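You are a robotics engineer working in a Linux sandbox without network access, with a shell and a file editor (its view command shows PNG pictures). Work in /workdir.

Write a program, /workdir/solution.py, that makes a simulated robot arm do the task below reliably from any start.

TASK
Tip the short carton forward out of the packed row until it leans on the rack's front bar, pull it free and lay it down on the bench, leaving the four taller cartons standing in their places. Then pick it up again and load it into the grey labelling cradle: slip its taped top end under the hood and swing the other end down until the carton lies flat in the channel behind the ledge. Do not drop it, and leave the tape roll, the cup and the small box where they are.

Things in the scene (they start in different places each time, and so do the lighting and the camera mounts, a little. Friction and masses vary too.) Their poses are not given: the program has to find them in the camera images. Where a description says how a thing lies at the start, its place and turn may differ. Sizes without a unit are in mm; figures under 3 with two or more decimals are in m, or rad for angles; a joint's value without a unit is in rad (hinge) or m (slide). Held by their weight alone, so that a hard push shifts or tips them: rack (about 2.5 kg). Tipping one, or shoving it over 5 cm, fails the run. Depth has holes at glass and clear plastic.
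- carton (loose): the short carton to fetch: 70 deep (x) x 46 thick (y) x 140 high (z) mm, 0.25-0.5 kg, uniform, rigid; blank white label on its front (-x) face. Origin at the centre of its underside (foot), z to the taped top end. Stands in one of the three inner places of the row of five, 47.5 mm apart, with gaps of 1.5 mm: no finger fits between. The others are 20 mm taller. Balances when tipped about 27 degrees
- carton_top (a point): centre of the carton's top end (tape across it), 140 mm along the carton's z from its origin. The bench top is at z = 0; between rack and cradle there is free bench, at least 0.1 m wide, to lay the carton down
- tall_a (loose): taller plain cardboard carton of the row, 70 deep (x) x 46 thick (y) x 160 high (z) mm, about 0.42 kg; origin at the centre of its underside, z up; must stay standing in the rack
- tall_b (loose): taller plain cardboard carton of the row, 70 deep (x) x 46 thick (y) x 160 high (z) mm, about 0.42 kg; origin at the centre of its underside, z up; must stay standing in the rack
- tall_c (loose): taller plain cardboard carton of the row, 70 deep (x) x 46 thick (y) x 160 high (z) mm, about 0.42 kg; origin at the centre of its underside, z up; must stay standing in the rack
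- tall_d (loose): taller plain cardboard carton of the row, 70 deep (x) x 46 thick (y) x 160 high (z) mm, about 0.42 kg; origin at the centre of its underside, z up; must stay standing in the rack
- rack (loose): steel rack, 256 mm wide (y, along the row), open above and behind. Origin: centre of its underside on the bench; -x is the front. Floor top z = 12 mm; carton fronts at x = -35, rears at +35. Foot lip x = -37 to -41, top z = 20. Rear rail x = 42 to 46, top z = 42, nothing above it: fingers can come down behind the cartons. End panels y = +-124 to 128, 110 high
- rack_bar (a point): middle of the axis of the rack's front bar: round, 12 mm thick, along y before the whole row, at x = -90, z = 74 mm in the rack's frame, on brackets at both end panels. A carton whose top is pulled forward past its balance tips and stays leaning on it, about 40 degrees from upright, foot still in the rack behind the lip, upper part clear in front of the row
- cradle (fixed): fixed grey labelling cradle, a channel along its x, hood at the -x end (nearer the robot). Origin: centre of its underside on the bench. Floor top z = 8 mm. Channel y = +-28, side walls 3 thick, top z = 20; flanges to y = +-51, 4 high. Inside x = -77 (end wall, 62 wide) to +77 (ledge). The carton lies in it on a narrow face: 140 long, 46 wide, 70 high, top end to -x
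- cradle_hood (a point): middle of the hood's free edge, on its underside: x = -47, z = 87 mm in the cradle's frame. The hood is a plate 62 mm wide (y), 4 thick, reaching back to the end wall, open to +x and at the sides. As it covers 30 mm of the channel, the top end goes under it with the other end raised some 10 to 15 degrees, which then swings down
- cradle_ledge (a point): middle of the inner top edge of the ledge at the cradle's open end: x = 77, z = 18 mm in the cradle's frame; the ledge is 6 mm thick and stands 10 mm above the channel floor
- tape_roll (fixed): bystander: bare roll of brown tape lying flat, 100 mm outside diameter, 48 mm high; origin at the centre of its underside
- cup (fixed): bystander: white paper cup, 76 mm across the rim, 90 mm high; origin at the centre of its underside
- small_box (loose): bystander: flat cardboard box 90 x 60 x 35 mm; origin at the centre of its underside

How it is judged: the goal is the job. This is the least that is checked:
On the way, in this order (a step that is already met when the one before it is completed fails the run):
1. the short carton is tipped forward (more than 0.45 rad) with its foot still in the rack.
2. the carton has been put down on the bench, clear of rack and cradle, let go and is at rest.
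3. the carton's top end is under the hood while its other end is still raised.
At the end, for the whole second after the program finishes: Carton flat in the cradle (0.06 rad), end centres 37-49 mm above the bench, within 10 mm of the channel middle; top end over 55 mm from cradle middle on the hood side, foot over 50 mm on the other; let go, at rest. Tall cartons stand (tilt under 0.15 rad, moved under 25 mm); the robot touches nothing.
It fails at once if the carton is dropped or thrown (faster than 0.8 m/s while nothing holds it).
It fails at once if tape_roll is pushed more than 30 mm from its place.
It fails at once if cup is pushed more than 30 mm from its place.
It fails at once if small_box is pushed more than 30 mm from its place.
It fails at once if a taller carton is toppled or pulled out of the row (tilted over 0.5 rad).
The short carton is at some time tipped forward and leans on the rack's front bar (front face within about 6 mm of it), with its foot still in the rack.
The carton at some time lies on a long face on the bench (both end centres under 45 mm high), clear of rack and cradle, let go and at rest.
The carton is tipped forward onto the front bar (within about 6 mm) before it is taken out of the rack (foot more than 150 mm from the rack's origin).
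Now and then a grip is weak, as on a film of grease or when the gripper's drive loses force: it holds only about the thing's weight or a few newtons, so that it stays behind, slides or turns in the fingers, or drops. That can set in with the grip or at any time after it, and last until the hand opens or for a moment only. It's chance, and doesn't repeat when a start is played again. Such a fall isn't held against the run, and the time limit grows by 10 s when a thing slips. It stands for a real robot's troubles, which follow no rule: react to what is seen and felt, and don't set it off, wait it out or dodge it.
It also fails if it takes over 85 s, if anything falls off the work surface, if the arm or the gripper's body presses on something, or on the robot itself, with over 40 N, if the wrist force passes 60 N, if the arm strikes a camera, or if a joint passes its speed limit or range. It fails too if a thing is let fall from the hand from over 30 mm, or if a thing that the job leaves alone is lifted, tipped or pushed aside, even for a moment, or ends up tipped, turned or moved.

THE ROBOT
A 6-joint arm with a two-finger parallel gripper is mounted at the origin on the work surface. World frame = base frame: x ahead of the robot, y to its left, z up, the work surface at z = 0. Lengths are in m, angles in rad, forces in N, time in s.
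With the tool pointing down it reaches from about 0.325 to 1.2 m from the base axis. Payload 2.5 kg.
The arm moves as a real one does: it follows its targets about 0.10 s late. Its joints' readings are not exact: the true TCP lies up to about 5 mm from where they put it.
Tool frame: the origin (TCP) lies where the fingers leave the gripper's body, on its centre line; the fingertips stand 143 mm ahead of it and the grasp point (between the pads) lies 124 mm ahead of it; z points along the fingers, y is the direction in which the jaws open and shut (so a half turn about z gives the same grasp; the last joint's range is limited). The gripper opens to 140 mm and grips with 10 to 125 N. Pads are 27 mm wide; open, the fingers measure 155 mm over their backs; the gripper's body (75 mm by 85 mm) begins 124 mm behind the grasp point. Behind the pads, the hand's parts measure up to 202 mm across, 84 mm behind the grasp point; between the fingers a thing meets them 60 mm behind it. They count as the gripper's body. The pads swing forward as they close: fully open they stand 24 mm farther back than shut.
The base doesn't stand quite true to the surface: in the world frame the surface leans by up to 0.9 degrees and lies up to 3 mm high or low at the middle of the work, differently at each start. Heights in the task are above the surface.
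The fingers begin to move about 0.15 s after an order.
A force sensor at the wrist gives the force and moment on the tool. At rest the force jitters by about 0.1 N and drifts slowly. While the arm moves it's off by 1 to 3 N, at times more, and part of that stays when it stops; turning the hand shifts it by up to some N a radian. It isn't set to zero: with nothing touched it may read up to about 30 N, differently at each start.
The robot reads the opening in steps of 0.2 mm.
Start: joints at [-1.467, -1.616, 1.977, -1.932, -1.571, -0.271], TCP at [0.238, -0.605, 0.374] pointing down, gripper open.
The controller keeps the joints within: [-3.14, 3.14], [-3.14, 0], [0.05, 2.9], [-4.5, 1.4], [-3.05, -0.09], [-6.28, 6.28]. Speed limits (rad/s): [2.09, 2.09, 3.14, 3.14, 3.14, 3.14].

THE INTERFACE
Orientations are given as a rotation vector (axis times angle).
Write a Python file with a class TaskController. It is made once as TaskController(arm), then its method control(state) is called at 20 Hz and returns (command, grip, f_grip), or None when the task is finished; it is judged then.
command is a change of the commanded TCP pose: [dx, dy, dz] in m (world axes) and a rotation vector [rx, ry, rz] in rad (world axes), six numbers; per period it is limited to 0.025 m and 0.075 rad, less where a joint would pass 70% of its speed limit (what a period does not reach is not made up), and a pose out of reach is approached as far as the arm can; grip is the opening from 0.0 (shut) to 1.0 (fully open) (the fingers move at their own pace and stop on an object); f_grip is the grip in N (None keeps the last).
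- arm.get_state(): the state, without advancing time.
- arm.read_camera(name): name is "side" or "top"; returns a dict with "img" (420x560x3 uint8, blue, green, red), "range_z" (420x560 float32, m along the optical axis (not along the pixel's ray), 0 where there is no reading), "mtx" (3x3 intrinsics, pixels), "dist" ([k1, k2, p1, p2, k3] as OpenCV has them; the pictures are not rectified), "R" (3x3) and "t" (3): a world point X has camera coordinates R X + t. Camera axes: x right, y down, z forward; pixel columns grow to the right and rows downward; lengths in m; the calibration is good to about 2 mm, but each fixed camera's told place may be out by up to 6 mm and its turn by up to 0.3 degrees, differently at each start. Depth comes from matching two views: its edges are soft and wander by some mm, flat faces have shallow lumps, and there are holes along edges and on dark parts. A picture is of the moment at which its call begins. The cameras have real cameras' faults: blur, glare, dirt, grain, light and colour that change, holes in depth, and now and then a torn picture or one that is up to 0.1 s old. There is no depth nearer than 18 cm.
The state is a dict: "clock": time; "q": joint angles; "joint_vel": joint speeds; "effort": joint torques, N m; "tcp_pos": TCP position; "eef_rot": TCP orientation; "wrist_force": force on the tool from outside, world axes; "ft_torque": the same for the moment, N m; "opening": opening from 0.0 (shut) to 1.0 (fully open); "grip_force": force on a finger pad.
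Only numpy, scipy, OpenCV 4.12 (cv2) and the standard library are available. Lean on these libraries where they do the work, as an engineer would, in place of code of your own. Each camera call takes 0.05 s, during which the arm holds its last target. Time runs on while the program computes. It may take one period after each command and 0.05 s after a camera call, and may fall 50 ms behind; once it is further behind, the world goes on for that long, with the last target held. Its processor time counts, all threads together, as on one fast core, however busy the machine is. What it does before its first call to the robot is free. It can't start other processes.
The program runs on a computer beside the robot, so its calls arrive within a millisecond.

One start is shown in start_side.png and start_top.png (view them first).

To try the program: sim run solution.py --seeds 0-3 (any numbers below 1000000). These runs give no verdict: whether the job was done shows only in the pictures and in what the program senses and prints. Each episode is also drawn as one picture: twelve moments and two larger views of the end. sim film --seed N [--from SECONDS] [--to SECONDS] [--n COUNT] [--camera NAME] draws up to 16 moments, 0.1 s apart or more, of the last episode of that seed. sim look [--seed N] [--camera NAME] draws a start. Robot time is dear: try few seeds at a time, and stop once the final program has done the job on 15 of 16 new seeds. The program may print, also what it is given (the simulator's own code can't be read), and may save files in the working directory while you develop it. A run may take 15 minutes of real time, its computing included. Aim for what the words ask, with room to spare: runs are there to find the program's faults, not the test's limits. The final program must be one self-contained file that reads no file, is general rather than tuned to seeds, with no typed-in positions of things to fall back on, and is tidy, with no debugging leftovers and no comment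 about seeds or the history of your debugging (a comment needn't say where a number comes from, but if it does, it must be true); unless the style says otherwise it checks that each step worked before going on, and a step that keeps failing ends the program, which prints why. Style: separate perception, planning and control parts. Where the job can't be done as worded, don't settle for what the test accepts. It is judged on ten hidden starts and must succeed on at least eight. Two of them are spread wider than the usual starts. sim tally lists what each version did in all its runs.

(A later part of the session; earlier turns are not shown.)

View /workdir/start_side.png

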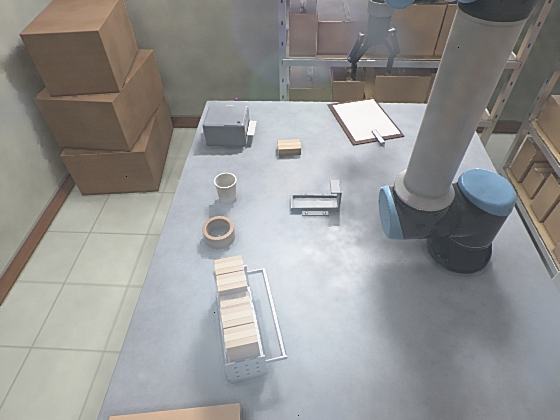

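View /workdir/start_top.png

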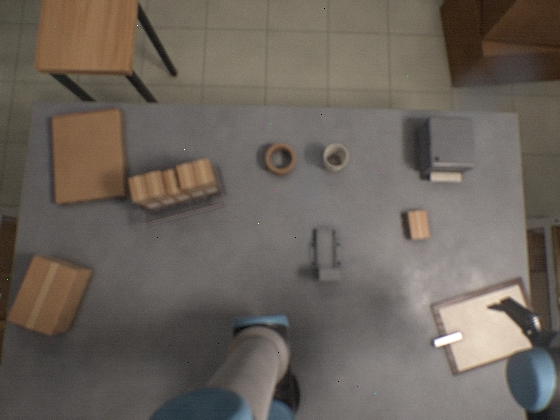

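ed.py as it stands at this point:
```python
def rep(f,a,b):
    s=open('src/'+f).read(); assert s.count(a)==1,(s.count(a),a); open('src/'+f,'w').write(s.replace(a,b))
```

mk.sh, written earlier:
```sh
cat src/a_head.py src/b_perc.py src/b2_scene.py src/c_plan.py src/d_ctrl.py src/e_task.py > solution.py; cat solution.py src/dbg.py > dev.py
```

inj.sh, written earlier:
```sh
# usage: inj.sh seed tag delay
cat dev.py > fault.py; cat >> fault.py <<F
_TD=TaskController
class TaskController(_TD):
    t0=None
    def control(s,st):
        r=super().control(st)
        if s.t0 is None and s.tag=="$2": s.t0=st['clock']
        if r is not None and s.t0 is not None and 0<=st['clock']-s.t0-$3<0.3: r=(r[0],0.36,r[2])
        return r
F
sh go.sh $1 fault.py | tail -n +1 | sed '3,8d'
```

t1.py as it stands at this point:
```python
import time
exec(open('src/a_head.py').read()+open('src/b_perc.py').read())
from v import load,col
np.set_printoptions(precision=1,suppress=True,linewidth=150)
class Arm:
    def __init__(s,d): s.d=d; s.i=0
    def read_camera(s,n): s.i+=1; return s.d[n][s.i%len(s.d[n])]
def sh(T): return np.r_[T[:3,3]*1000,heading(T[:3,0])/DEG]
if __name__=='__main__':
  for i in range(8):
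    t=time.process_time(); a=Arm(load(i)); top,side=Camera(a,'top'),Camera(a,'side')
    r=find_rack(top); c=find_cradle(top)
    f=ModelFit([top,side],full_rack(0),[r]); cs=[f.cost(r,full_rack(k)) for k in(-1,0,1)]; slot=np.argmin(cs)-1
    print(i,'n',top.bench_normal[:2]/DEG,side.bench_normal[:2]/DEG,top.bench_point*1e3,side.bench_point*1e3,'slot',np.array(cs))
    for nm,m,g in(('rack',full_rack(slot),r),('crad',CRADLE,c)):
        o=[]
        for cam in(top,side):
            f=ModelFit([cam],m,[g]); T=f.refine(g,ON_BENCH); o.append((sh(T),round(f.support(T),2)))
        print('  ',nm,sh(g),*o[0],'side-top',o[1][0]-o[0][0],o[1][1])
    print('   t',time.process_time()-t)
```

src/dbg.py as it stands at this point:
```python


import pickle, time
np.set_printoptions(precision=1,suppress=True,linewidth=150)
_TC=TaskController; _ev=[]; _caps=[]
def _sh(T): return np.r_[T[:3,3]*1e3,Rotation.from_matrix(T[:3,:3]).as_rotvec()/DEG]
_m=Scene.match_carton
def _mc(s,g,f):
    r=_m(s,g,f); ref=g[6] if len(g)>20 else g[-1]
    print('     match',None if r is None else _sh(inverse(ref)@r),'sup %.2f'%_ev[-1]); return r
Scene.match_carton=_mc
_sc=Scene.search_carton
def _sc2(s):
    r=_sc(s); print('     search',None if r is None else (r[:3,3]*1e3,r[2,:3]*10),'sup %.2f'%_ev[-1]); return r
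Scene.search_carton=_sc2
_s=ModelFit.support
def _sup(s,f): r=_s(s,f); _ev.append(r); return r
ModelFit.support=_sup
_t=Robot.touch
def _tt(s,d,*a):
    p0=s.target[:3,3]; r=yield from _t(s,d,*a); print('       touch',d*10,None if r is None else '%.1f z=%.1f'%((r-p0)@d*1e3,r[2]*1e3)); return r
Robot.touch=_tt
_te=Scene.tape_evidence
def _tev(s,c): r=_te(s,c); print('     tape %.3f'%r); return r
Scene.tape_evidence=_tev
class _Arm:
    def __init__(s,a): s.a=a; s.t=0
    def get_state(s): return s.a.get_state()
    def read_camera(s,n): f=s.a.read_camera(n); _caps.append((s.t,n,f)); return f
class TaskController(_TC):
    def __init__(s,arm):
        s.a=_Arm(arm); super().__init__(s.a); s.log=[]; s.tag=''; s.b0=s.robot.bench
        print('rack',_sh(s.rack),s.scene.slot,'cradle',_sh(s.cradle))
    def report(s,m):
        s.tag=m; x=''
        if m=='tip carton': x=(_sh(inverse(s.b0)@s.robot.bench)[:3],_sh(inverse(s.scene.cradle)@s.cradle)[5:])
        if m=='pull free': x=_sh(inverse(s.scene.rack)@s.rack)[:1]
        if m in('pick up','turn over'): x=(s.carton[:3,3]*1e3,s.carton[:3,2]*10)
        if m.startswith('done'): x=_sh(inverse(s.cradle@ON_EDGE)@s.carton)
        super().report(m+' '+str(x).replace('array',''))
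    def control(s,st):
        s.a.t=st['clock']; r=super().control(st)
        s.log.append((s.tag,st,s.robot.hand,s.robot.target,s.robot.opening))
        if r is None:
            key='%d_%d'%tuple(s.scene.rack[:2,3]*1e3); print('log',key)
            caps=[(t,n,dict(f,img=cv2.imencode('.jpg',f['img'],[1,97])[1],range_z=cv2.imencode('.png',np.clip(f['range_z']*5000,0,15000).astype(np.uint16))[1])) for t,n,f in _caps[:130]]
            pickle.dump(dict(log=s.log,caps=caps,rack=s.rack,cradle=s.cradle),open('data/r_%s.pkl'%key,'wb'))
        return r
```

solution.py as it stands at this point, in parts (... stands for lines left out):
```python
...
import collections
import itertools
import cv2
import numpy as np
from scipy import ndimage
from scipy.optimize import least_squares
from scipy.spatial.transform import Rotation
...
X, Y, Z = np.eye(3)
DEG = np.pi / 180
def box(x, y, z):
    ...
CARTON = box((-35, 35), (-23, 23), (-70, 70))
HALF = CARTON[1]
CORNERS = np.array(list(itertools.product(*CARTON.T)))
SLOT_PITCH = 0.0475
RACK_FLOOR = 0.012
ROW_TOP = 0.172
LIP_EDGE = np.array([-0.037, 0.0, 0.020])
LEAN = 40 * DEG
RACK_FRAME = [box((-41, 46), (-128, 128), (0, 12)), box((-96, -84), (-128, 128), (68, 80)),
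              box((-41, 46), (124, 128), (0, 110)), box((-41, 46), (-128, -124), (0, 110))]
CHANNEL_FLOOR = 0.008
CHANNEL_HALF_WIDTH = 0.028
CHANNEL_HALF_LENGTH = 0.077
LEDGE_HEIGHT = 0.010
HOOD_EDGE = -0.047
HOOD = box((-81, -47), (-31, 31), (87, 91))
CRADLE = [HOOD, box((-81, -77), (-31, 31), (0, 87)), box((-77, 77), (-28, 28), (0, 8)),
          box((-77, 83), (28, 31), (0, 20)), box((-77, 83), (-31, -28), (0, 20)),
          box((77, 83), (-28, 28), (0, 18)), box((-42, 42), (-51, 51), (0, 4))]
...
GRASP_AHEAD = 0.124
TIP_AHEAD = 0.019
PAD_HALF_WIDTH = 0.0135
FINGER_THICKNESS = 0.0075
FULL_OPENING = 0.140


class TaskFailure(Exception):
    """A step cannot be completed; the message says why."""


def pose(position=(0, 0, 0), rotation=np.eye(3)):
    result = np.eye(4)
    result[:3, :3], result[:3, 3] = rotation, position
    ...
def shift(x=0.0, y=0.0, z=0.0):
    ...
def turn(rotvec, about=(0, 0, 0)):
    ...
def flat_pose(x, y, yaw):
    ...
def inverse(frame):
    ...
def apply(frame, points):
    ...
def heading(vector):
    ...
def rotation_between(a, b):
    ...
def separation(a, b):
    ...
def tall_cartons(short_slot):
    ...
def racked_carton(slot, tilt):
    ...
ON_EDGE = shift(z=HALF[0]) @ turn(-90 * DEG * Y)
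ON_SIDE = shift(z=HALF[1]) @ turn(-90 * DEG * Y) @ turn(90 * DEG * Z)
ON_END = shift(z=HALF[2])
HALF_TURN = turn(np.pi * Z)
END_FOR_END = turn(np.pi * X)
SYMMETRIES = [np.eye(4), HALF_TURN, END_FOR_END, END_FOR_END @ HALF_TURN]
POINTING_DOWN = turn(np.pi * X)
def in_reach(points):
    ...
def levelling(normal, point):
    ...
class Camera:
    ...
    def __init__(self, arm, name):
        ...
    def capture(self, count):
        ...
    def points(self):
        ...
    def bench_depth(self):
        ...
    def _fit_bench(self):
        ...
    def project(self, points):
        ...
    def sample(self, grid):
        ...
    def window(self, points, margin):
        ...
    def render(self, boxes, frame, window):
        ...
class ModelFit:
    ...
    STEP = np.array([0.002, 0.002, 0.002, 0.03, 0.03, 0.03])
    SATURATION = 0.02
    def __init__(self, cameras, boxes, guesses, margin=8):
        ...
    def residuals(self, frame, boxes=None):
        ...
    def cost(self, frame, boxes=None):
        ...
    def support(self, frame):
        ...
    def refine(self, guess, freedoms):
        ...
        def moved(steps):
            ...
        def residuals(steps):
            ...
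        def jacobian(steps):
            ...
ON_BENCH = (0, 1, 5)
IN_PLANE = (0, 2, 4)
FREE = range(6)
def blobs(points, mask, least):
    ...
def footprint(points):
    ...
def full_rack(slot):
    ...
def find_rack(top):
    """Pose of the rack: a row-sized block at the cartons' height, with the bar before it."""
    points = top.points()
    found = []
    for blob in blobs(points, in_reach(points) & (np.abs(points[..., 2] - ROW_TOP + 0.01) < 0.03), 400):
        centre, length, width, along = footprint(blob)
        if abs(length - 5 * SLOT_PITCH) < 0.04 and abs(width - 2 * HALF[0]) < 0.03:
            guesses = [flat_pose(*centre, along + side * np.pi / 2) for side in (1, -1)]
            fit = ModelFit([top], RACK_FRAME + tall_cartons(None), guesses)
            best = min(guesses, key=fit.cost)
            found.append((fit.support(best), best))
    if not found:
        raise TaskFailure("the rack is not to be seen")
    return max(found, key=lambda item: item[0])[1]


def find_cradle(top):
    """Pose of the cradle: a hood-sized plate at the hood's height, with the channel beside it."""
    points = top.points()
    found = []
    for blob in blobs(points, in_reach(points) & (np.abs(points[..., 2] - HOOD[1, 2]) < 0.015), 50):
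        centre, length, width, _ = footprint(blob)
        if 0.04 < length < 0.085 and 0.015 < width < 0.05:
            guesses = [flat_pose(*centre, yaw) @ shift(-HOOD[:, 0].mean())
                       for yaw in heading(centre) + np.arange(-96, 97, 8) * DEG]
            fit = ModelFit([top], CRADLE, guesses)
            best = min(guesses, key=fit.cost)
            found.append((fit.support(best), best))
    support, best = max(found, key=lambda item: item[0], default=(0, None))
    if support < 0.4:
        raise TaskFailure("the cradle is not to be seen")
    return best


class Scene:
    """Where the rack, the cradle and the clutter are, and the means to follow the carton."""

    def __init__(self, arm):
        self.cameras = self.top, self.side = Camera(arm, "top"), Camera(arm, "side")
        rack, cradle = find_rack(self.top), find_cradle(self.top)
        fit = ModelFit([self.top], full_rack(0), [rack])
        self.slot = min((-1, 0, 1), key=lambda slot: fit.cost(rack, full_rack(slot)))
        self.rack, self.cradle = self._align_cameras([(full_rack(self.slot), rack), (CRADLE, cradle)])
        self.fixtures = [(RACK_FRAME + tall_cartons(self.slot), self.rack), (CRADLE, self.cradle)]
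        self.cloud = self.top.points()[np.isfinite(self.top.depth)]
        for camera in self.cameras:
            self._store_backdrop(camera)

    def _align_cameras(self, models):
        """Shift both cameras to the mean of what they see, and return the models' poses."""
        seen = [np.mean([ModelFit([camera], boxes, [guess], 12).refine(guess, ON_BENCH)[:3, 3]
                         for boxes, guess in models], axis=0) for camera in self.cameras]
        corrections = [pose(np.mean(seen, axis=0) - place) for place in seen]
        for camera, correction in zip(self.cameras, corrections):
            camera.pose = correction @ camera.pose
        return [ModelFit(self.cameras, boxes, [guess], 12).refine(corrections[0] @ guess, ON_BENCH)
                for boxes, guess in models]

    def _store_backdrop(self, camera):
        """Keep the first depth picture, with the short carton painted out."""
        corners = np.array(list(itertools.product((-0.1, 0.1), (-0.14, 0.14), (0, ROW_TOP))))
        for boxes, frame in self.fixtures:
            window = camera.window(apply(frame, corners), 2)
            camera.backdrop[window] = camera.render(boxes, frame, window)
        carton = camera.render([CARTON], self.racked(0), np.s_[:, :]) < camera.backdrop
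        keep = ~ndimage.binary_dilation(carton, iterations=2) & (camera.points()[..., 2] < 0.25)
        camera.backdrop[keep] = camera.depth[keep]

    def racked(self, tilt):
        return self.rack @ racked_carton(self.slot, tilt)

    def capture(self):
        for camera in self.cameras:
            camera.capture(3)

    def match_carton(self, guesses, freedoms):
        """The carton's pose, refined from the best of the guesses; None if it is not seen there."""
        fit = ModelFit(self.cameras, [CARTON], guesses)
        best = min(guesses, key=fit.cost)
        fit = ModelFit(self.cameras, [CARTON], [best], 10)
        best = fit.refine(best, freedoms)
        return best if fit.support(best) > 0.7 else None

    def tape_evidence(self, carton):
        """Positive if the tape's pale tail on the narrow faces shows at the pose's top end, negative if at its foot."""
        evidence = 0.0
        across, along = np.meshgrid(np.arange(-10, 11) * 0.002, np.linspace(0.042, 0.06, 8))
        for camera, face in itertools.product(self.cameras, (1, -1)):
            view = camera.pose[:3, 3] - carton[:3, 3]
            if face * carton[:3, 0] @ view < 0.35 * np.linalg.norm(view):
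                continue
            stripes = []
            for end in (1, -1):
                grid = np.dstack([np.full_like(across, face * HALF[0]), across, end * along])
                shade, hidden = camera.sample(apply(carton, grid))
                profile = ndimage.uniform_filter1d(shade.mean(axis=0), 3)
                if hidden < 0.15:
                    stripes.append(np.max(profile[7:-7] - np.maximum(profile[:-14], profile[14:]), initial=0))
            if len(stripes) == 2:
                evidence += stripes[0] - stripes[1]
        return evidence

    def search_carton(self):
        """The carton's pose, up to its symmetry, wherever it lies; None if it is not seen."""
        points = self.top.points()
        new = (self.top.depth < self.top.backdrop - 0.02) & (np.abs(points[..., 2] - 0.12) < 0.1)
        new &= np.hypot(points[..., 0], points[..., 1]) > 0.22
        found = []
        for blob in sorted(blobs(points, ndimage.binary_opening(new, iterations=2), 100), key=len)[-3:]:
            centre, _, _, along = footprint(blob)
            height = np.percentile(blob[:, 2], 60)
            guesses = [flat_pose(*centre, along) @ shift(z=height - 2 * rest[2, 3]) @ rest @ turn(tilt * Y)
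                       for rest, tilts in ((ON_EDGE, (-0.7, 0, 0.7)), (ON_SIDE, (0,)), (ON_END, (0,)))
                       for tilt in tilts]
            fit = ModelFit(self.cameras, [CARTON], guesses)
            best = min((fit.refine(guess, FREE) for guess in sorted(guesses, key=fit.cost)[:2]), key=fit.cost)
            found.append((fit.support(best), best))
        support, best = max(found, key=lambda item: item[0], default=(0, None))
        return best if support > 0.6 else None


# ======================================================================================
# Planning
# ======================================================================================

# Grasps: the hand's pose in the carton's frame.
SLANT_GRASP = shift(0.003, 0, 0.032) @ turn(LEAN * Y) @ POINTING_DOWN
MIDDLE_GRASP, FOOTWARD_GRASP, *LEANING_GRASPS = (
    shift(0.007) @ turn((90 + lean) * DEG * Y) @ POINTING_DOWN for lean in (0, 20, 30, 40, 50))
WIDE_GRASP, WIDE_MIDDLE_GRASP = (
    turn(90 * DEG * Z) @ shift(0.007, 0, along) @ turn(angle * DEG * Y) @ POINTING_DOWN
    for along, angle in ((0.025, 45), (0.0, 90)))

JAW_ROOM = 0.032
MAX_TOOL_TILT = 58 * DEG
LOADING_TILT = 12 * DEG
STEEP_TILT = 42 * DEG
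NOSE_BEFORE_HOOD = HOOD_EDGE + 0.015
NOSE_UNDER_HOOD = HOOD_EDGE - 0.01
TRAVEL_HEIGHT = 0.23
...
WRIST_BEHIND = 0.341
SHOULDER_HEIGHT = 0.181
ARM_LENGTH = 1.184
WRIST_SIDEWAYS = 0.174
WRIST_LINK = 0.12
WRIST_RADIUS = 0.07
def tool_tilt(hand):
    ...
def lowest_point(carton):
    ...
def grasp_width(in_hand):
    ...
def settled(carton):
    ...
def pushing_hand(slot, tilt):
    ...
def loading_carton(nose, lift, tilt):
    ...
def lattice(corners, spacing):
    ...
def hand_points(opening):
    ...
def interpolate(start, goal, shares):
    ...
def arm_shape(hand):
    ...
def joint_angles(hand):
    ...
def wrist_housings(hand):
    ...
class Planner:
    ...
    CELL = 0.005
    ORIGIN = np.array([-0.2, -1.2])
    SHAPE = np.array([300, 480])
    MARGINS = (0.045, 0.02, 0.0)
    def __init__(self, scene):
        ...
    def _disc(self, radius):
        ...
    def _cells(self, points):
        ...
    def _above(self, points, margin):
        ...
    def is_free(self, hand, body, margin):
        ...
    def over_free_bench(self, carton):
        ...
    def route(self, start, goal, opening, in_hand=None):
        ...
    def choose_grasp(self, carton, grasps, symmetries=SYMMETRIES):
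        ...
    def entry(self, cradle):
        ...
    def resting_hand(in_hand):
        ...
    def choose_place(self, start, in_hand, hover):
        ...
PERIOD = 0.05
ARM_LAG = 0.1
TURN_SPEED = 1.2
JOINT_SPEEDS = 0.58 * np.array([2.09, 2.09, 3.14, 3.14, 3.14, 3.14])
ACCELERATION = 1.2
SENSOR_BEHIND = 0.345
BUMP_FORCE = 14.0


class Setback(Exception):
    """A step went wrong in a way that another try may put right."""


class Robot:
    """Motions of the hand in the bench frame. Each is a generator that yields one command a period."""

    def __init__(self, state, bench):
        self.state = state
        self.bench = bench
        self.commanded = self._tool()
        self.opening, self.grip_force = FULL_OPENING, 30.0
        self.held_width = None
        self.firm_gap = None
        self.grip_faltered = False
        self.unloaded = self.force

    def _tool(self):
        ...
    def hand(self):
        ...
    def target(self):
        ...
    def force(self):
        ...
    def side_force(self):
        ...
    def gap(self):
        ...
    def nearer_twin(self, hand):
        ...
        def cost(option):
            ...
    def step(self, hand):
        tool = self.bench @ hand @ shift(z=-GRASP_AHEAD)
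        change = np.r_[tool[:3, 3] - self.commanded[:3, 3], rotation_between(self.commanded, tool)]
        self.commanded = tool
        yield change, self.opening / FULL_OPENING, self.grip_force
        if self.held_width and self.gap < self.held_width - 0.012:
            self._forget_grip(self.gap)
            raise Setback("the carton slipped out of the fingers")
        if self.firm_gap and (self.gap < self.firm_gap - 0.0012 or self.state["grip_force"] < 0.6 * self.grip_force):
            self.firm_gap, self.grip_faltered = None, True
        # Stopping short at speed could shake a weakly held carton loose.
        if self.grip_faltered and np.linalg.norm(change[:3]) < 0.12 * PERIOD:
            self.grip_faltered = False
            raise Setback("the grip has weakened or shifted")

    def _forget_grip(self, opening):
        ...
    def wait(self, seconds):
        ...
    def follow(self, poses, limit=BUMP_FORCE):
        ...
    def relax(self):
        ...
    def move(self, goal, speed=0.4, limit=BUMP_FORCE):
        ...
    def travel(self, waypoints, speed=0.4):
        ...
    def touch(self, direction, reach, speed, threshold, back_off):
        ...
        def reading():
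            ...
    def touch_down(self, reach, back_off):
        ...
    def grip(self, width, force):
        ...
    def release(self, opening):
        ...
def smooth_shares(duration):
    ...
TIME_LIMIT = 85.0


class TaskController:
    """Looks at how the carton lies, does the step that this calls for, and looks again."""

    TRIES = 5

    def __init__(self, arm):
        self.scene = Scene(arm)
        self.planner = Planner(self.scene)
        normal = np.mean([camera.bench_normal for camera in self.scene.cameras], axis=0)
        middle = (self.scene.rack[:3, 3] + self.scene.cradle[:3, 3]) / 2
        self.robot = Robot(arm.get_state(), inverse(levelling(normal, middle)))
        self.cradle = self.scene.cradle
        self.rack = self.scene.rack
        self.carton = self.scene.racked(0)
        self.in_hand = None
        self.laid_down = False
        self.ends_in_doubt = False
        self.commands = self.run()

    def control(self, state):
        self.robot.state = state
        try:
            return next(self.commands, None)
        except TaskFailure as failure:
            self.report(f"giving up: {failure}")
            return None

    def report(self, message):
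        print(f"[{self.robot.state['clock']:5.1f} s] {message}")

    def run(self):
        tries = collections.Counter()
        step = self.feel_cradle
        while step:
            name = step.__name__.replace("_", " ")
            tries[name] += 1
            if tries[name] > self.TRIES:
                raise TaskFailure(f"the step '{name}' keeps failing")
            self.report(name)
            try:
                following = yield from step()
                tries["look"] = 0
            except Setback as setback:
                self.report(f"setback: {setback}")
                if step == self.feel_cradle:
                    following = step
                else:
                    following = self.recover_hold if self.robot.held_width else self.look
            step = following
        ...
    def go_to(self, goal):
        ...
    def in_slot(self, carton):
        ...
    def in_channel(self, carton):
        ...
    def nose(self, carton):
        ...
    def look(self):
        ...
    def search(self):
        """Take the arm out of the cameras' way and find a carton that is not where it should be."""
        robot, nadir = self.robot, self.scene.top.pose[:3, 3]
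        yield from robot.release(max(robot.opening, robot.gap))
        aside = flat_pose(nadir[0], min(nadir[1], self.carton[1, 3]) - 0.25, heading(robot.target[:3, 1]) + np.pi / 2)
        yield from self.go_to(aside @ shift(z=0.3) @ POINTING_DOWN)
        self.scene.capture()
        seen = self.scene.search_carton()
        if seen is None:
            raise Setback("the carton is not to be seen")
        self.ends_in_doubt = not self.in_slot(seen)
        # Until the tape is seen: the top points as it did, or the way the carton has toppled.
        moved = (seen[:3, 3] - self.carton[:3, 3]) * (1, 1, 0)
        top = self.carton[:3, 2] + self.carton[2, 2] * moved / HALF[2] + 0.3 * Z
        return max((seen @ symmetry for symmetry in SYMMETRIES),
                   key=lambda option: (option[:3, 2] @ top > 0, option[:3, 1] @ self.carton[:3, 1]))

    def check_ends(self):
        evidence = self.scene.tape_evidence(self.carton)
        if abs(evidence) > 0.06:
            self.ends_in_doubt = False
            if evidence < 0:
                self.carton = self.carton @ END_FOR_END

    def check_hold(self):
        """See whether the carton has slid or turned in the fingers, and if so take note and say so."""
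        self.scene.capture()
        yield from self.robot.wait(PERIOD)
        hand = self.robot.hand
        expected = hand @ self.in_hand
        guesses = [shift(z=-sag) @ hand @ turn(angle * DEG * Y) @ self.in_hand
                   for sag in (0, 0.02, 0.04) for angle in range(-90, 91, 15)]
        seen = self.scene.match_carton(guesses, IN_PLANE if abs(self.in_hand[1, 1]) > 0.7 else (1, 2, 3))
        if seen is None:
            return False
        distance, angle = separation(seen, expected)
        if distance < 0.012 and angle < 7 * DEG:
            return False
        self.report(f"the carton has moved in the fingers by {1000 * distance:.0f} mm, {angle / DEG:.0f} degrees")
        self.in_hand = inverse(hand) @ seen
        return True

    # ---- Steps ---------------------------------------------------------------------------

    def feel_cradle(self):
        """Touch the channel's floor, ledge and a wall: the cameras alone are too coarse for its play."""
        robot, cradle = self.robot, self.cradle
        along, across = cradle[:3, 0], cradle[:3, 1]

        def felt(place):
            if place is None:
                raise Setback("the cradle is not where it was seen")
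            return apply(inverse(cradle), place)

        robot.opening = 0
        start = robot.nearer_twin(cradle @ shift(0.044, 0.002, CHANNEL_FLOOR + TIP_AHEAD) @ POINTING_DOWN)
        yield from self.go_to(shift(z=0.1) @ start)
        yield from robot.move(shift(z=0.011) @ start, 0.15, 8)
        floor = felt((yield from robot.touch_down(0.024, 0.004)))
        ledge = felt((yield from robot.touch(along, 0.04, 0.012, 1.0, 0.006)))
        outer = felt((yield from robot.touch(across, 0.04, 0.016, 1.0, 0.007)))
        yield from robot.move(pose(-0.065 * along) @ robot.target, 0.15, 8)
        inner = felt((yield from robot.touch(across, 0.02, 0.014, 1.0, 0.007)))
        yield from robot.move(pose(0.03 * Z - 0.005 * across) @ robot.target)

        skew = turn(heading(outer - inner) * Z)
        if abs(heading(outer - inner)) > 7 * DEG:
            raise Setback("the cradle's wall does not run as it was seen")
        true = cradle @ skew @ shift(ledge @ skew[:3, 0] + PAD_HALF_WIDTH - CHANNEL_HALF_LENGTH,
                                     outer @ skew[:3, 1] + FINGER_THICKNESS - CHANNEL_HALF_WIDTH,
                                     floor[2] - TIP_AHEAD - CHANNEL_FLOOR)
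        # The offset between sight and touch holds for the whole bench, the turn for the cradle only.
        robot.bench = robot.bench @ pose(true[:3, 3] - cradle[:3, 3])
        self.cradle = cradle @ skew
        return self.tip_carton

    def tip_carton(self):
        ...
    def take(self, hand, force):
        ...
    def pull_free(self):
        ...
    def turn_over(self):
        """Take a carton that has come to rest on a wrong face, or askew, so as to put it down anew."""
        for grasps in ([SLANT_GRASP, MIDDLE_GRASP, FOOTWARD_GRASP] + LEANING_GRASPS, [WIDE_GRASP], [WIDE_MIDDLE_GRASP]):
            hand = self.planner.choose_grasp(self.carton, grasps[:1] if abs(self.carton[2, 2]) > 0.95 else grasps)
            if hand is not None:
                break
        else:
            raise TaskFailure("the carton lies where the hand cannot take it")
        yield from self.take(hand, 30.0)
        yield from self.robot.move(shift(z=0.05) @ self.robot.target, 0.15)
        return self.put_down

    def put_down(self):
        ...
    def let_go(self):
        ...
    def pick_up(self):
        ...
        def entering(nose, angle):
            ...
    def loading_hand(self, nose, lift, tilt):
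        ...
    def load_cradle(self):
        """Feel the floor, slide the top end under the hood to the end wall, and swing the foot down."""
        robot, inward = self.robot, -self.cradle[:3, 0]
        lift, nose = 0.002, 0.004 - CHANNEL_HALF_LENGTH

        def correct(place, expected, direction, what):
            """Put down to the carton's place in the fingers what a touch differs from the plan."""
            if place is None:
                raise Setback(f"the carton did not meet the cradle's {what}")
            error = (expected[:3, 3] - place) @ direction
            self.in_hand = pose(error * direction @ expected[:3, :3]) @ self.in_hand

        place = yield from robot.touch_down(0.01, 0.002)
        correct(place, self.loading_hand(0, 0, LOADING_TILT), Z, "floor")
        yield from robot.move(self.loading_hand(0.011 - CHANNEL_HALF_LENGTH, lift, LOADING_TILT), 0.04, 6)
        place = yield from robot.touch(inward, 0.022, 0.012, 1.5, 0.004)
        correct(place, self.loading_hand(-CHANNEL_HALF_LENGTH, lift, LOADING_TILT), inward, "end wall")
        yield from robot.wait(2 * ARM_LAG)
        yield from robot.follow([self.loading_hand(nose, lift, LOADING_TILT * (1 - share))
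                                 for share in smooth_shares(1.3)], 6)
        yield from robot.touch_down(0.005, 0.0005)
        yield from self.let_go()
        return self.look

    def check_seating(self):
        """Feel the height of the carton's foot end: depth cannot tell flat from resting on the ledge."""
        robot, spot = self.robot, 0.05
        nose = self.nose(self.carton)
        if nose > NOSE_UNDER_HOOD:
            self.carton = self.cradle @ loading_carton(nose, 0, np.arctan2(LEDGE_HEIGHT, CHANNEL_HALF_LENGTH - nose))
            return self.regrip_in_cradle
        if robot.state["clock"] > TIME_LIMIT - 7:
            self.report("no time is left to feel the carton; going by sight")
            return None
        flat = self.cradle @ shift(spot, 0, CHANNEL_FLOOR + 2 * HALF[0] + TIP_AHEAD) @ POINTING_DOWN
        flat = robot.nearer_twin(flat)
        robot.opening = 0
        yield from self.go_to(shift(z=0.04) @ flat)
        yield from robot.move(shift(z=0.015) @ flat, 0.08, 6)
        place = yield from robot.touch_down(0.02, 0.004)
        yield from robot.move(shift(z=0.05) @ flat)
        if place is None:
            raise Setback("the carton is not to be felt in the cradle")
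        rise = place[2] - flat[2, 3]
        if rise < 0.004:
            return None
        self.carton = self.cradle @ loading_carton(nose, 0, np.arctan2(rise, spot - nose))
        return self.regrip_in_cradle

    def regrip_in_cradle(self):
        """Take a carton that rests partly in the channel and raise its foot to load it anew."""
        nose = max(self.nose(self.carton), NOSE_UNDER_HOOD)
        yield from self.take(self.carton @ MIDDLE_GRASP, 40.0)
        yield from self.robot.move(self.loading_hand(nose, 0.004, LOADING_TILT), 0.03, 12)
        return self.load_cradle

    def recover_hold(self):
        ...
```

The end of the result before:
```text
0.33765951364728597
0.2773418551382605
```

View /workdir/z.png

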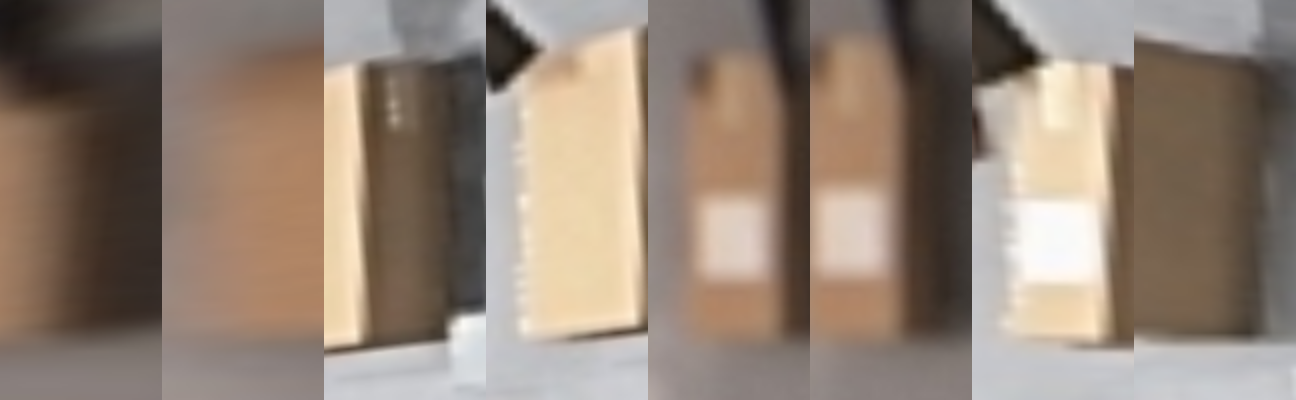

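```bash
cd /workdir; python3 - <<'E'
from ed import rep
rep('b2_scene.py',"np.linspace(0.042, 0.06, 8)","np.linspace(0.048, 0.062, 8)")
rep('b2_scene.py','''"""Positive if the tape's pale tail on the narrow faces shows at the pose's top end, negative if at its foot."""''','''"""Positive if the tape's pale tail shows at the pose's top end, negative if at its foot."""''')
rep('c_plan.py',"WIDE_GRASP, WIDE_MIDDLE_GRASP = (","WIDE_GRASP, *OTHER_WIDE_GRASPS = (")
rep('c_plan.py',"((0.025, 45), (0.0, 90))","((0.025, 45), (0.015, 60), (0.0, 72), (0.0, 90))")
s=open('src/e_task.py').read()
a=s.index("        for grasps in ([SLANT"); b=s.index("            if hand is not None:")
s=s[:a]+'''        narrow = [SLANT_GRASP]
        if abs(self.carton[2, 2]) < 0.95:
            narrow += [MIDDLE_GRASP, FOOTWARD_GRASP] + LEANING_GRASPS
        for grasps in (narrow, [WIDE_GRASP], OTHER_WIDE_GRASPS):
            hand = self.planner.choose_grasp(self.carton, grasps)
'''+s[b:]
a=s.index("    def __init__(self, arm)"); b=s.index("    def go_to")
s=s[:a]+'''    def __init__(self, arm):
        self.arm = arm
        self.robot = Robot(arm.get_state())
        self.scene = self.planner = None
        self.rack = self.cradle = self.carton = self.in_hand = None
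        self.laid_down = self.slipped_under = self.ends_in_doubt = False
        self.commands = self.run()

    def control(self, state):
        self.robot.state = state
        try:
            return next(self.commands, None)
        except TaskFailure as failure:
            self.report(f"giving up: {failure}")
            return None

    def report(self, message):
        print(f"[{self.robot.state['clock']:5.1f} s] {message}")

    def run(self):
        """Each step is a generator of commands that returns the step to follow it."""
        tries = collections.Counter()
        step = self.survey
        while step:
            name = step.__name__.replace("_", " ")
            tries[name] += 1
            if tries[name] > self.TRIES:
                raise TaskFailure(f"the step '{name}' keeps failing")
            self.report(name)
            try:
                step = yield from step()
                tries["look"] = 0
            except Setback as setback:
                self.report(f"setback: {setback}")
                if step not in (self.survey, self.feel_cradle):
                    step = self.recover_hold if self.robot.held_width else self.look
        self.report("done: the carton lies in the cradle")

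'''+s[b:]
s=s.replace('''    def feel_cradle(self):''','''    def survey(self):
        """Find the bench top, the rack, the short carton's place and the cradle."""
        scene = self.scene = Scene(self.arm)
        self.planner = Planner(scene)
        self.rack, self.cradle, self.carton = scene.rack, scene.cradle, scene.racked(0)
        normal = np.mean([camera.bench_normal for camera in scene.cameras], axis=0)
        self.robot.bench = inverse(levelling(normal, (self.rack[:3, 3] + self.cradle[:3, 3]) / 2))
        yield from self.robot.wait(PERIOD)
        return self.feel_cradle

    def feel_cradle(self):''')
s=s.replace("def check_hold(self):","def check_hold(self, tolerance=7 * DEG):").replace("angle < 7 * DEG:\n            return False","angle < tolerance:\n            return False")
s=s.replace('''        yield from robot.wait(2 * ARM_LAG)
        yield from robot.follow([self.loading_hand(nose''','''        if not self.slipped_under and (yield from self.check_hold(6 * DEG)):
            return self.recover_hold
        self.slipped_under = True
        yield from robot.follow([self.loading_hand(nose''')
s=s.replace('''0.004, LOADING_TILT), 0.03, 12)
''','''0.004, LOADING_TILT), 0.03, 12)
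        self.slipped_under = True
''')
s=s.replace('''        if rise < 0.004:
''','''        self.report(f"the carton's foot end is {1000 * rise:+.1f} mm from flat")
        if rise < 0.004 and self.slipped_under:
''')
s=s.replace('''        aside = flat_pose(nadir[0], min(nadir[1], self.carton[1, 3]) - 0.25, heading(robot.target[:3, 1]) + np.pi / 2)
''','''        if robot.target[2, 3] < TRAVEL_HEIGHT:
            yield from robot.move(shift(z=0.04) @ robot.target)
        yaw = heading(robot.target[:3, 1]) + np.pi / 2
        aside = flat_pose(nadir[0], min(nadir[1], self.carton[1, 3]) - 0.25, yaw)
''')
s=s.replace("shift(z=0.011) @ start","shift(z=0.012) @ start")
s=s.replace('''"""Put down to the carton's place in the fingers what a touch differs from the plan."""''','''"""Correct the carton's place in the fingers by how far a touch was from the expected one."""''')
open('src/e_task.py','w').write(s)
rep('d_ctrl.py','''class Setback(Exception):
    """A step went wrong in a way that another try may put right."""


''','')
rep('a_head.py','''class TaskFailure''','''class Setback(Exception):
    """A step went wrong in a way that another try may put right."""


class TaskFailure''')
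rep('d_ctrl.py',"state, bench):","state):"); rep('d_ctrl.py',"self.bench = bench","self.bench = np.eye(4)")
s=open('src/b_perc.py').read().replace("raise TaskFailure","raise Setback"); open('src/b_perc.py','w').write(s)
rep('dbg.py',"""; s.b0=s.robot.bench
        print('rack',_sh(s.rack),s.scene.slot,'cradle',_sh(s.cradle))""","")
rep('dbg.py',"        if m=='tip carton'","        if m=='feel cradle': s.b0=s.robot.bench; x=(_sh(s.rack),s.scene.slot,_sh(s.cradle))\n        if m=='tip carton'")
E
sh mk.sh; awk 'length>120' solution.py; cat src/e_task.py | sed -n 50,400p; sh inj.sh 17 "put down" 1.0; sh inj.sh 20 "pick up" 6.6
```

```text

    def go_to(self, goal):
        robot = self.robot
        in_hand = self.in_hand if robot.held_width else None
        waypoints = self.planner.route(robot.target, goal, max(robot.gap, robot.opening), in_hand)
        if waypoints is None:
            raise TaskFailure("there is no clear way for the hand")
        yield from robot.travel(waypoints)

    # ---- Seeing how the carton lies ----------------------------------------------------

    def in_slot(self, carton):
        local = inverse(self.scene.racked(0)) @ carton
        return abs(local[1, 3]) < 0.015 and abs(local[0, 3]) < 0.1 and abs(local[1, 1]) > 0.97

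    def in_channel(self, carton):
        local = inverse(self.cradle) @ carton
        return (abs(local[1, 3]) < 0.012 and abs(local[0, 3] - 0.03) < 0.06 and local[2, 3] < 0.1
                and abs(local[1, 1]) > 0.98 and local[0, 2] < -0.65)

    def nose(self, carton):
        """The x, in the cradle's frame, of the carton's edge nearest the end wall."""
        return apply(inverse(self.cradle) @ carton, CORNERS)[:, 0].min()

    def look(self):
        """Find the carton and return the step that it calls for."""
        scene, seen = self.scene, None
        if self.in_hand is None:
            scene.capture()
            if self.in_slot(self.carton):
                guesses = [self.carton] + [scene.racked(tilt) for tilt in (0, LEAN / 2, LEAN)]
                seen = scene.match_carton(guesses, IN_PLANE)
            else:
                seen = scene.match_carton([self.carton], IN_PLANE if self.in_channel(self.carton) else FREE)
                if seen is not None and separation(seen, self.carton)[0] > 0.015:
                    seen = None
        else:
            self.carton, self.in_hand = self.robot.hand @ self.in_hand, None
        self.carton = (yield from self.search()) if seen is None else seen
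        if self.ends_in_doubt:
            self.check_ends()

        if self.in_slot(self.carton):
            return self.tip_carton if abs(self.carton[2, 2]) > np.cos(30 * DEG) else self.pull_free
        if self.laid_down and self.in_channel(self.carton) and abs(self.carton[2, 2]) < np.sin(LOADING_TILT):
            return self.check_seating
        resting = settled(self.carton)
        if resting is None:
            return self.turn_over
        self.carton = resting
        return self.pick_up if abs(resting[2, 0]) > 0.9 else self.turn_over

    def search(self):
        """Take the arm out of the cameras' way and find a carton that is not where it should be."""
        robot, nadir = self.robot, self.scene.top.pose[:3, 3]
        yield from robot.release(max(robot.opening, robot.gap))
        if robot.target[2, 3] < TRAVEL_HEIGHT:
            yield from robot.move(shift(z=0.04) @ robot.target)
        yaw = heading(robot.target[:3, 1]) + np.pi / 2
        aside = flat_pose(nadir[0], min(nadir[1], self.carton[1, 3]) - 0.25, yaw)
        yield from self.go_to(aside @ shift(z=0.3) @ POINTING_DOWN)
        self.scene.capture()
        seen = self.scene.search_carton()
        if seen is None:
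            raise Setback("the carton is not to be seen")
        self.ends_in_doubt = not self.in_slot(seen)
        # Until the tape is seen: the top points as it did, or the way the carton has toppled.
        moved = (seen[:3, 3] - self.carton[:3, 3]) * (1, 1, 0)
        top = self.carton[:3, 2] + self.carton[2, 2] * moved / HALF[2] + 0.3 * Z
        return max((seen @ symmetry for symmetry in SYMMETRIES),
                   key=lambda option: (option[:3, 2] @ top > 0, option[:3, 1] @ self.carton[:3, 1]))

    def check_ends(self):
        evidence = self.scene.tape_evidence(self.carton)
        if abs(evidence) > 0.06:
            self.ends_in_doubt = False
            if evidence < 0:
                self.carton = self.carton @ END_FOR_END

    def check_hold(self, tolerance=7 * DEG):
        """See whether the carton has slid or turned in the fingers, and if so take note and say so."""
        self.scene.capture()
        yield from self.robot.wait(PERIOD)
        hand = self.robot.hand
        expected = hand @ self.in_hand
        guesses = [shift(z=-sag) @ hand @ turn(angle * DEG * Y) @ self.in_hand
                   for sag in (0, 0.02, 0.04) for angle in range(-90, 91, 15)]
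        seen = self.scene.match_carton(guesses, IN_PLANE if abs(self.in_hand[1, 1]) > 0.7 else (1, 2, 3))
        if seen is None:
            return False
        distance, angle = separation(seen, expected)
        if distance < 0.012 and angle < tolerance:
            return False
        self.report(f"the carton has moved in the fingers by {1000 * distance:.0f} mm, {angle / DEG:.0f} degrees")
        self.in_hand = inverse(hand) @ seen
        return True

    # ---- Steps ---------------------------------------------------------------------------

    def survey(self):
        """Find the bench top, the rack, the short carton's place and the cradle."""
        scene = self.scene = Scene(self.arm)
        self.planner = Planner(scene)
        self.rack, self.cradle, self.carton = scene.rack, scene.cradle, scene.racked(0)
        normal = np.mean([camera.bench_normal for camera in scene.cameras], axis=0)
        self.robot.bench = inverse(levelling(normal, (self.rack[:3, 3] + self.cradle[:3, 3]) / 2))
        yield from self.robot.wait(PERIOD)
        return self.feel_cradle

    def feel_cradle(self):
        """Touch the channel's floor, ledge and a wall: the cameras alone are too coarse for its play."""
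        robot, cradle = self.robot, self.cradle
        along, across = cradle[:3, 0], cradle[:3, 1]

        def felt(place):
            if place is None:
                raise Setback("the cradle is not where it was seen")
            return apply(inverse(cradle), place)

        robot.opening = 0
        start = robot.nearer_twin(cradle @ shift(0.044, 0.002, CHANNEL_FLOOR + TIP_AHEAD) @ POINTING_DOWN)
        yield from self.go_to(shift(z=0.1) @ start)
        yield from robot.move(shift(z=0.012) @ start, 0.15, 8)
        floor = felt((yield from robot.touch_down(0.024, 0.004)))
        ledge = felt((yield from robot.touch(along, 0.04, 0.012, 1.0, 0.006)))
        outer = felt((yield from robot.touch(across, 0.04, 0.016, 1.0, 0.007)))
        yield from robot.move(pose(-0.065 * along) @ robot.target, 0.15, 8)
        inner = felt((yield from robot.touch(across, 0.02, 0.014, 1.0, 0.007)))
        yield from robot.move(pose(0.03 * Z - 0.005 * across) @ robot.target)

        skew = turn(heading(outer - inner) * Z)
        if abs(heading(outer - inner)) > 7 * DEG:
            raise Setback("the cradle's wall does not run as it was seen")
        true = cradle @ skew @ shift(ledge @ skew[:3, 0] + PAD_HALF_WIDTH - CHANNEL_HALF_LENGTH,
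                                     outer @ skew[:3, 1] + FINGER_THICKNESS - CHANNEL_HALF_WIDTH,
                                     floor[2] - TIP_AHEAD - CHANNEL_FLOOR)
        # The offset between sight and touch holds for the whole bench, the turn for the cradle only.
        robot.bench = robot.bench @ pose(true[:3, 3] - cradle[:3, 3])
        self.cradle = cradle @ skew
        return self.tip_carton

    def tip_carton(self):
        """Reach down behind the carton with shut fingers and push its top forward past its balance."""
        robot, slot = self.robot, self.scene.slot
        forward = -self.rack[:3, 0]
        robot.opening = 0
        contact = robot.nearer_twin(self.rack @ pushing_hand(slot, 0))
        behind = pose(-0.016 * forward) @ contact
        yield from self.go_to(shift(z=TRAVEL_HEIGHT - behind[2, 3]) @ behind)
        yield from robot.move(behind, 0.15, 8)
        place = yield from robot.touch(forward, 0.028, 0.02, 0.4, 0)
        if place is not None:
            error = np.clip((place - contact[:3, 3]) @ forward, -0.008, 0.008)
            self.rack = pose(error * forward) @ self.rack
        path = [pose((self.rack @ pushing_hand(slot, tilt))[:3, 3], contact[:3, :3])
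                for tilt in 35 * DEG * smooth_shares(2.0)]
        reached = robot.target[:3, 3] @ forward
        yield from robot.follow([hand for hand in path if hand[:3, 3] @ forward > reached], 9)
        yield from robot.move(shift(z=0.04) @ robot.target)
        return self.look

    def take(self, hand, force):
        """Come in along the fingers to a grasp and close on the carton."""
        robot = self.robot
        hand = robot.nearer_twin(hand)
        in_hand = inverse(hand) @ self.carton
        robot.opening = grasp_width(in_hand) + JAW_ROOM
        yield from self.go_to(hand @ shift(z=-0.09))
        yield from robot.release(robot.opening)
        yield from robot.move(hand, 0.12, 8)
        yield from robot.grip(grasp_width(in_hand), force)
        self.in_hand = in_hand

    def pull_free(self):
        """Take the leaning carton by its sides and draw it out over the bar."""
        distance, angle = separation(self.carton, self.scene.racked(LEAN))
        if distance < 0.008 and angle < 5 * DEG:
            self.carton = self.rack @ racked_carton(self.scene.slot, LEAN)
        local = apply(inverse(self.rack) @ self.carton, SLANT_GRASP[:3, 3])
        yield from self.take(self.rack @ shift(min(local[0], -0.062), *local[1:]) @ POINTING_DOWN, 30.0)
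        yield from self.robot.move(shift(z=0.012) @ self.robot.target, 0.05)
        yield from self.robot.move(pose(self.rack[:3, :3] @ (-0.085, 0, 0.1)) @ self.robot.target, 0.15)
        return self.put_down

    def turn_over(self):
        """Take a carton that has come to rest on a wrong face, or askew, so as to put it down anew."""
        narrow = [SLANT_GRASP]
        if abs(self.carton[2, 2]) < 0.95:
            narrow += [MIDDLE_GRASP, FOOTWARD_GRASP] + LEANING_GRASPS
        for grasps in (narrow, [WIDE_GRASP], OTHER_WIDE_GRASPS):
            hand = self.planner.choose_grasp(self.carton, grasps)
            if hand is not None:
                break
        else:
            raise TaskFailure("the carton lies where the hand cannot take it")
        yield from self.take(hand, 30.0)
        yield from self.robot.move(shift(z=0.05) @ self.robot.target, 0.15)
        return self.put_down

    def put_down(self):
        """Carry the carton to free bench, lower it until it touches, and let go."""
        robot, hover = self.robot, 0.025
        yield from self.check_hold()
        for _ in range(3):
            yield from robot.travel(self.planner.choose_place(robot.target, self.in_hand, hover), 0.3)
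            if not (yield from self.check_hold()):
                break
        yield from robot.move(shift(z=0.006 - lowest_point(robot.target @ self.in_hand)) @ robot.target, 0.05, 6)
        if (yield from robot.touch_down(0.02, 0.001)) is None:
            raise Setback("the carton did not meet the bench")
        yield from self.let_go()
        resting = settled(self.carton)
        self.carton = self.carton if resting is None else resting
        return self.look

    def let_go(self):
        robot = self.robot
        self.carton, self.in_hand = robot.hand @ self.in_hand, None
        yield from robot.release(robot.held_width + JAW_ROOM)
        yield from robot.move(shift(z=0.065) @ robot.target @ shift(z=-0.035), 0.25)

    def pick_up(self):
        """Take the lying carton over its middle and bring it, foot raised, into the channel's open part."""
        robot = self.robot
        self.laid_down = True
        if self.carton[2, 0] < 0:
            self.carton = self.carton @ HALF_TURN
        grasp, tilt = self.planner.entry(self.cradle)
        hand = self.planner.choose_grasp(self.carton, [grasp], SYMMETRIES[:1])
        if hand is None:
            return self.turn_over
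        yield from self.take(hand, 40.0)
        yield from robot.move(shift(z=0.02) @ robot.target, 0.06)
        if (yield from self.check_hold()):
            return self.recover_hold
        yield from self.go_to(self.loading_hand(NOSE_BEFORE_HOOD + 0.003, 0.035, tilt))
        if (yield from self.check_hold()):
            return self.put_down

        def entering(nose, angle):
            # The steeper the carton, the more an error along its length tells on its height.
            return self.loading_hand(nose, 0.003 + 0.01 * np.sin(angle), angle)

        yield from robot.move(entering(NOSE_BEFORE_HOOD, tilt), 0.045, 6)
        if tilt > LOADING_TILT:
            yield from robot.move(entering(NOSE_UNDER_HOOD, tilt), 0.05, 6)
            yield from robot.follow([entering(NOSE_UNDER_HOOD, tilt + share * (LOADING_TILT - tilt))
                                     for share in smooth_shares(1.6)], 8)
        return self.load_cradle

    def loading_hand(self, nose, lift, tilt):
        return self.cradle @ loading_carton(nose, lift, tilt) @ inverse(self.in_hand)

    def load_cradle(self):
        """Feel the floor, slide the top end under the hood to the end wall, and swing the foot down."""
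        robot, inward = self.robot, -self.cradle[:3, 0]
        lift, nose = 0.002, 0.004 - CHANNEL_HALF_LENGTH

        def correct(place, expected, direction, what):
            """Correct the carton's place in the fingers by how far a touch was from the expected one."""
            if place is None:
                raise Setback(f"the carton did not meet the cradle's {what}")
            error = (expected[:3, 3] - place) @ direction
            self.in_hand = pose(error * direction @ expected[:3, :3]) @ self.in_hand

        place = yield from robot.touch_down(0.01, 0.002)
        correct(place, self.loading_hand(0, 0, LOADING_TILT), Z, "floor")
        yield from robot.move(self.loading_hand(0.011 - CHANNEL_HALF_LENGTH, lift, LOADING_TILT), 0.04, 6)
        place = yield from robot.touch(inward, 0.022, 0.012, 1.5, 0.004)
        correct(place, self.loading_hand(-CHANNEL_HALF_LENGTH, lift, LOADING_TILT), inward, "end wall")
        if not self.slipped_under and (yield from self.check_hold(6 * DEG)):
            return self.recover_hold
        self.slipped_under = True
        yield from robot.follow([self.loading_hand(nose, lift, LOADING_TILT * (1 - share))
                                 for share in smooth_shares(1.3)], 6)
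        yield from robot.touch_down(0.005, 0.0005)
        yield from self.let_go()
        return self.look

    def check_seating(self):
        """Feel the height of the carton's foot end: depth cannot tell flat from resting on the ledge."""
        robot, spot = self.robot, 0.05
        nose = self.nose(self.carton)
        if nose > NOSE_UNDER_HOOD:
            self.carton = self.cradle @ loading_carton(nose, 0, np.arctan2(LEDGE_HEIGHT, CHANNEL_HALF_LENGTH - nose))
            return self.regrip_in_cradle
        if robot.state["clock"] > TIME_LIMIT - 7:
            self.report("no time is left to feel the carton; going by sight")
            return None
        flat = self.cradle @ shift(spot, 0, CHANNEL_FLOOR + 2 * HALF[0] + TIP_AHEAD) @ POINTING_DOWN
        flat = robot.nearer_twin(flat)
        robot.opening = 0
        yield from self.go_to(shift(z=0.04) @ flat)
        yield from robot.move(shift(z=0.015) @ flat, 0.08, 6)
        place = yield from robot.touch_down(0.02, 0.004)
        yield from robot.move(shift(z=0.05) @ flat)
        if place is None:
            raise Setback("the carton is not to be felt in the cradle")
        rise = place[2] - flat[2, 3]
        self.report(f"the carton's foot end is {1000 * rise:+.1f} mm from flat")
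        if rise < 0.004 and self.slipped_under:
            return None
        self.carton = self.cradle @ loading_carton(nose, 0, np.arctan2(rise, spot - nose))
        return self.regrip_in_cradle

    def regrip_in_cradle(self):
        """Take a carton that rests partly in the channel and raise its foot to load it anew."""
        nose = max(self.nose(self.carton), NOSE_UNDER_HOOD)
        yield from self.take(self.carton @ MIDDLE_GRASP, 40.0)
        yield from self.robot.move(self.loading_hand(nose, 0.004, LOADING_TILT), 0.03, 12)
        self.slipped_under = True
        return self.load_cradle

    def recover_hold(self):
        """After trouble with the carton in hand: rest it where it is if it can rest there, else elsewhere."""
        robot = self.robot
        yield from robot.wait(ARM_LAG)
        yield from self.check_hold()
        carton = robot.hand @ self.in_hand
        low = lowest_point(carton)
        if self.in_channel(carton) and abs(carton[2, 2]) < np.sin(LOADING_TILT + 5 * DEG):
            height = low - CHANNEL_FLOOR
        elif self.in_slot(carton):
            height = low - RACK_FLOOR
        elif settled(shift(z=-low) @ carton) is not None and self.planner.over_free_bench(carton):
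            height = low
        else:
            height = np.inf
        if height > 0.025:
            nose = self.nose(carton)
            if self.in_channel(carton) and nose < NOSE_BEFORE_HOOD:
                yield from robot.move(pose((NOSE_BEFORE_HOOD - nose) * self.cradle[:3, 0]) @ robot.target, 0.05)
            yield from robot.move(shift(z=0.02) @ robot.target, 0.1)
            return self.put_down
        if height > 0.004:
            yield from robot.touch_down(height, 0.001)
        yield from self.let_go()
        return self.look
seed 17: ran (61.46 s, 0.56 s of it while the program computed)
  peaks (forces smoothed over 0.04 s; joint_speed as a share of its limit): {'wrist_N': 11.28, 'joint_speed': 0.4}
    [ 23.5 s] put down 
         match [ 2.1  0.  -0.6  0.   1.9  0. ] sup 0.89
    [ 24.7 s] setback: the grip has weakened or shifted 
    [ 24.7 s] recover hold 
         match None sup 0.13
    [ 25.4 s] setback: the carton slipped out of the fingers 
    [ 25.4 s] look 
         search (array([243.9, 117.1,  34.7]), array([10. , -0.1, -0.7])) sup 0.92
         tape 0.000
    [ 27.3 s] pick up (([243.9, 117.1,  35. ]), ([-9.9,  1.1,  0. ]))
    [ 27.3 s] turn over (([243.9, 117.1,  35. ]), ([-9.9,  1.1,  0. ]))
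    [ 32.5 s] put down 
         match [ 1.3  0.  -1.8 -0.  -1.5 -0. ] sup 0.87
         match [ 0.4  0.  -0.2  0.  -1.4 -0. ] sup 0.87
    [ 39.2 s] look 
         match [-0.1 -0.6 -0.2 -0.4  1.3 -1.1] sup 0.94
         tape 0.161
    [ 39.2 s] pick up (([ 418.9, -158. ,   35. ]), ([-10. ,   0.1,  -0. ]))
         match [-0.5  0.   0.  -0.   0.8  0. ] sup 0.87
         match [ 0.2  0.  -1.7 -0.   0.8  0. ] sup 0.88
    [ 47.4 s] load cradle 
         match [ 2.1  0.   0.2 -0.   2.3  0. ] sup 0.87
    [ 54.9 s] look 
         match [ 0.3 -0.  -0.3 -0.  -0.3 -0. ] sup 0.90
    [ 54.9 s] check seating 
    [ 59.8 s] the carton's foot end is +0.3 mm from flat 
    [ 59.8 s] done: the carton lies in the cradle [ 8.2  0.3  2.9  0.  -0.3 -0. ]
    log 496_134
seed 17 drawn, picture: /workdir/pics/film_35_17.png
1 run
seed 20: ran (82.21 s, 0.86 s of it while the program computed)
  peaks (forces smoothed over 0.04 s; joint_speed as a share of its limit): {'wrist_N': 20.06, 'joint_speed': 0.64}
    [ 23.1 s] put down 
         match [-0.7 -0.  -0.4 -0.   0.6  0. ] sup 0.91
         match [ 2.5 -0.   1.9  0.  -0.4 -0. ] sup 0.90
    [ 30.1 s] look 
         match [-1.4 -2.   0.5  0.5 -1.2  2. ] sup 0.95
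    [ 30.1 s] pick up (([ 533.1, -126.8,   35. ]), ([-8.6, -5.1,  0. ]))
         match [-18.3  -0.   -0.9   0.    3.   -0. ] sup 0.88
    [ 35.0 s] the carton has moved in the fingers by 18 mm, 3 degrees 
    [ 35.0 s] recover hold 
         match [ 0. -0.  0.  0. -0. -0.] sup 0.90
    [ 36.5 s] look 
         match [-1.8 -1.   1.7  1.  -1.9 -2.3] sup 0.95
    [ 36.5 s] pick up (([ 532.6, -128. ,   35. ]), ([-8.5, -5.2,  0. ]))
         match [-17.4  -0.   -1.1   0.    3.5  -0. ] sup 0.87
    [ 40.8 s] the carton has moved in the fingers by 17 mm, 3 degrees 
    [ 40.8 s] recover hold 
         match [ 0.7  0.  -0.7 -0.   0.5  0. ] sup 0.89
    [ 42.2 s] look 
         match [-2.2 -0.7  0.4  1.4 -1.7 -0.7] sup 0.94
    [ 42.2 s] pick up (([ 533.3, -128.2,   35. ]), ([-8.4, -5.4,  0. ]))
         match [1.1 0.  0.4 0.  1.3 0. ] sup 0.86
         match [-0.1  0.  -2.1  0.  -1.   0. ] sup 0.88
    [ 49.3 s] load cradle 
         match [ 3.9  0.   0.1  0.   6.7 -0. ] sup 0.86
    [ 54.0 s] the carton has moved in the fingers by 4 mm, 7 degrees 
    [ 54.0 s] recover hold 
         match [-0.5  0.  -0.4 -0.  -0.4 -0. ] sup 0.88
    [ 56.2 s] look 
         match [-20.6   0.   -1.5  -0.    5.6  -0. ] sup 0.92
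         search (array([ 476.8, -383.5,   39.8]), array([10. ,  0.5,  0.1])) sup 0.94
         tape 0.000
    [ 58.5 s] check seating 
    [ 64.1 s] the carton's foot end is +0.3 mm from flat 
    [ 64.1 s] regrip in cradle 
    [ 67.9 s] setback: unexpected contact of 14 N 
    [ 67.9 s] recover hold 
         match [-0.4 -0.   1.1 -0.   4.2  0. ] sup 0.89
    [ 69.4 s] look 
         match [-3.6 -0.   0.9 -0.   2.7  0. ] sup 0.93
         tape -0.048
    [ 69.4 s] check seating 
    [ 74.3 s] the carton's foot end is +0.3 mm from flat 
    [ 74.3 s] regrip in cradle 
    [ 78.4 s] setback: unexpected contact of 20 N 
    [ 78.4 s] recover hold 
         match [-0.7 -0.   3.3 -0.  12.7  0. ] sup 0.88
    [ 78.8 s] the carton has moved in the fingers by 3 mm, 13 degrees 
    [ 79.9 s] look 
         match [-8.1  0.   0.1  0.  -5.7  0. ] sup 0.92
         tape -0.041
    [ 79.9 s] check seating 
    [ 79.9 s] no time is left to feel the carton; going by sight 
    [ 79.9 s] done: the carton lies in the cradle [ 5.6  1.  -4.8 -0.   1.  -0.1]
    log 673_142
seed 20 drawn, picture: /workdir/pics/film_36_20.png
1 run
```

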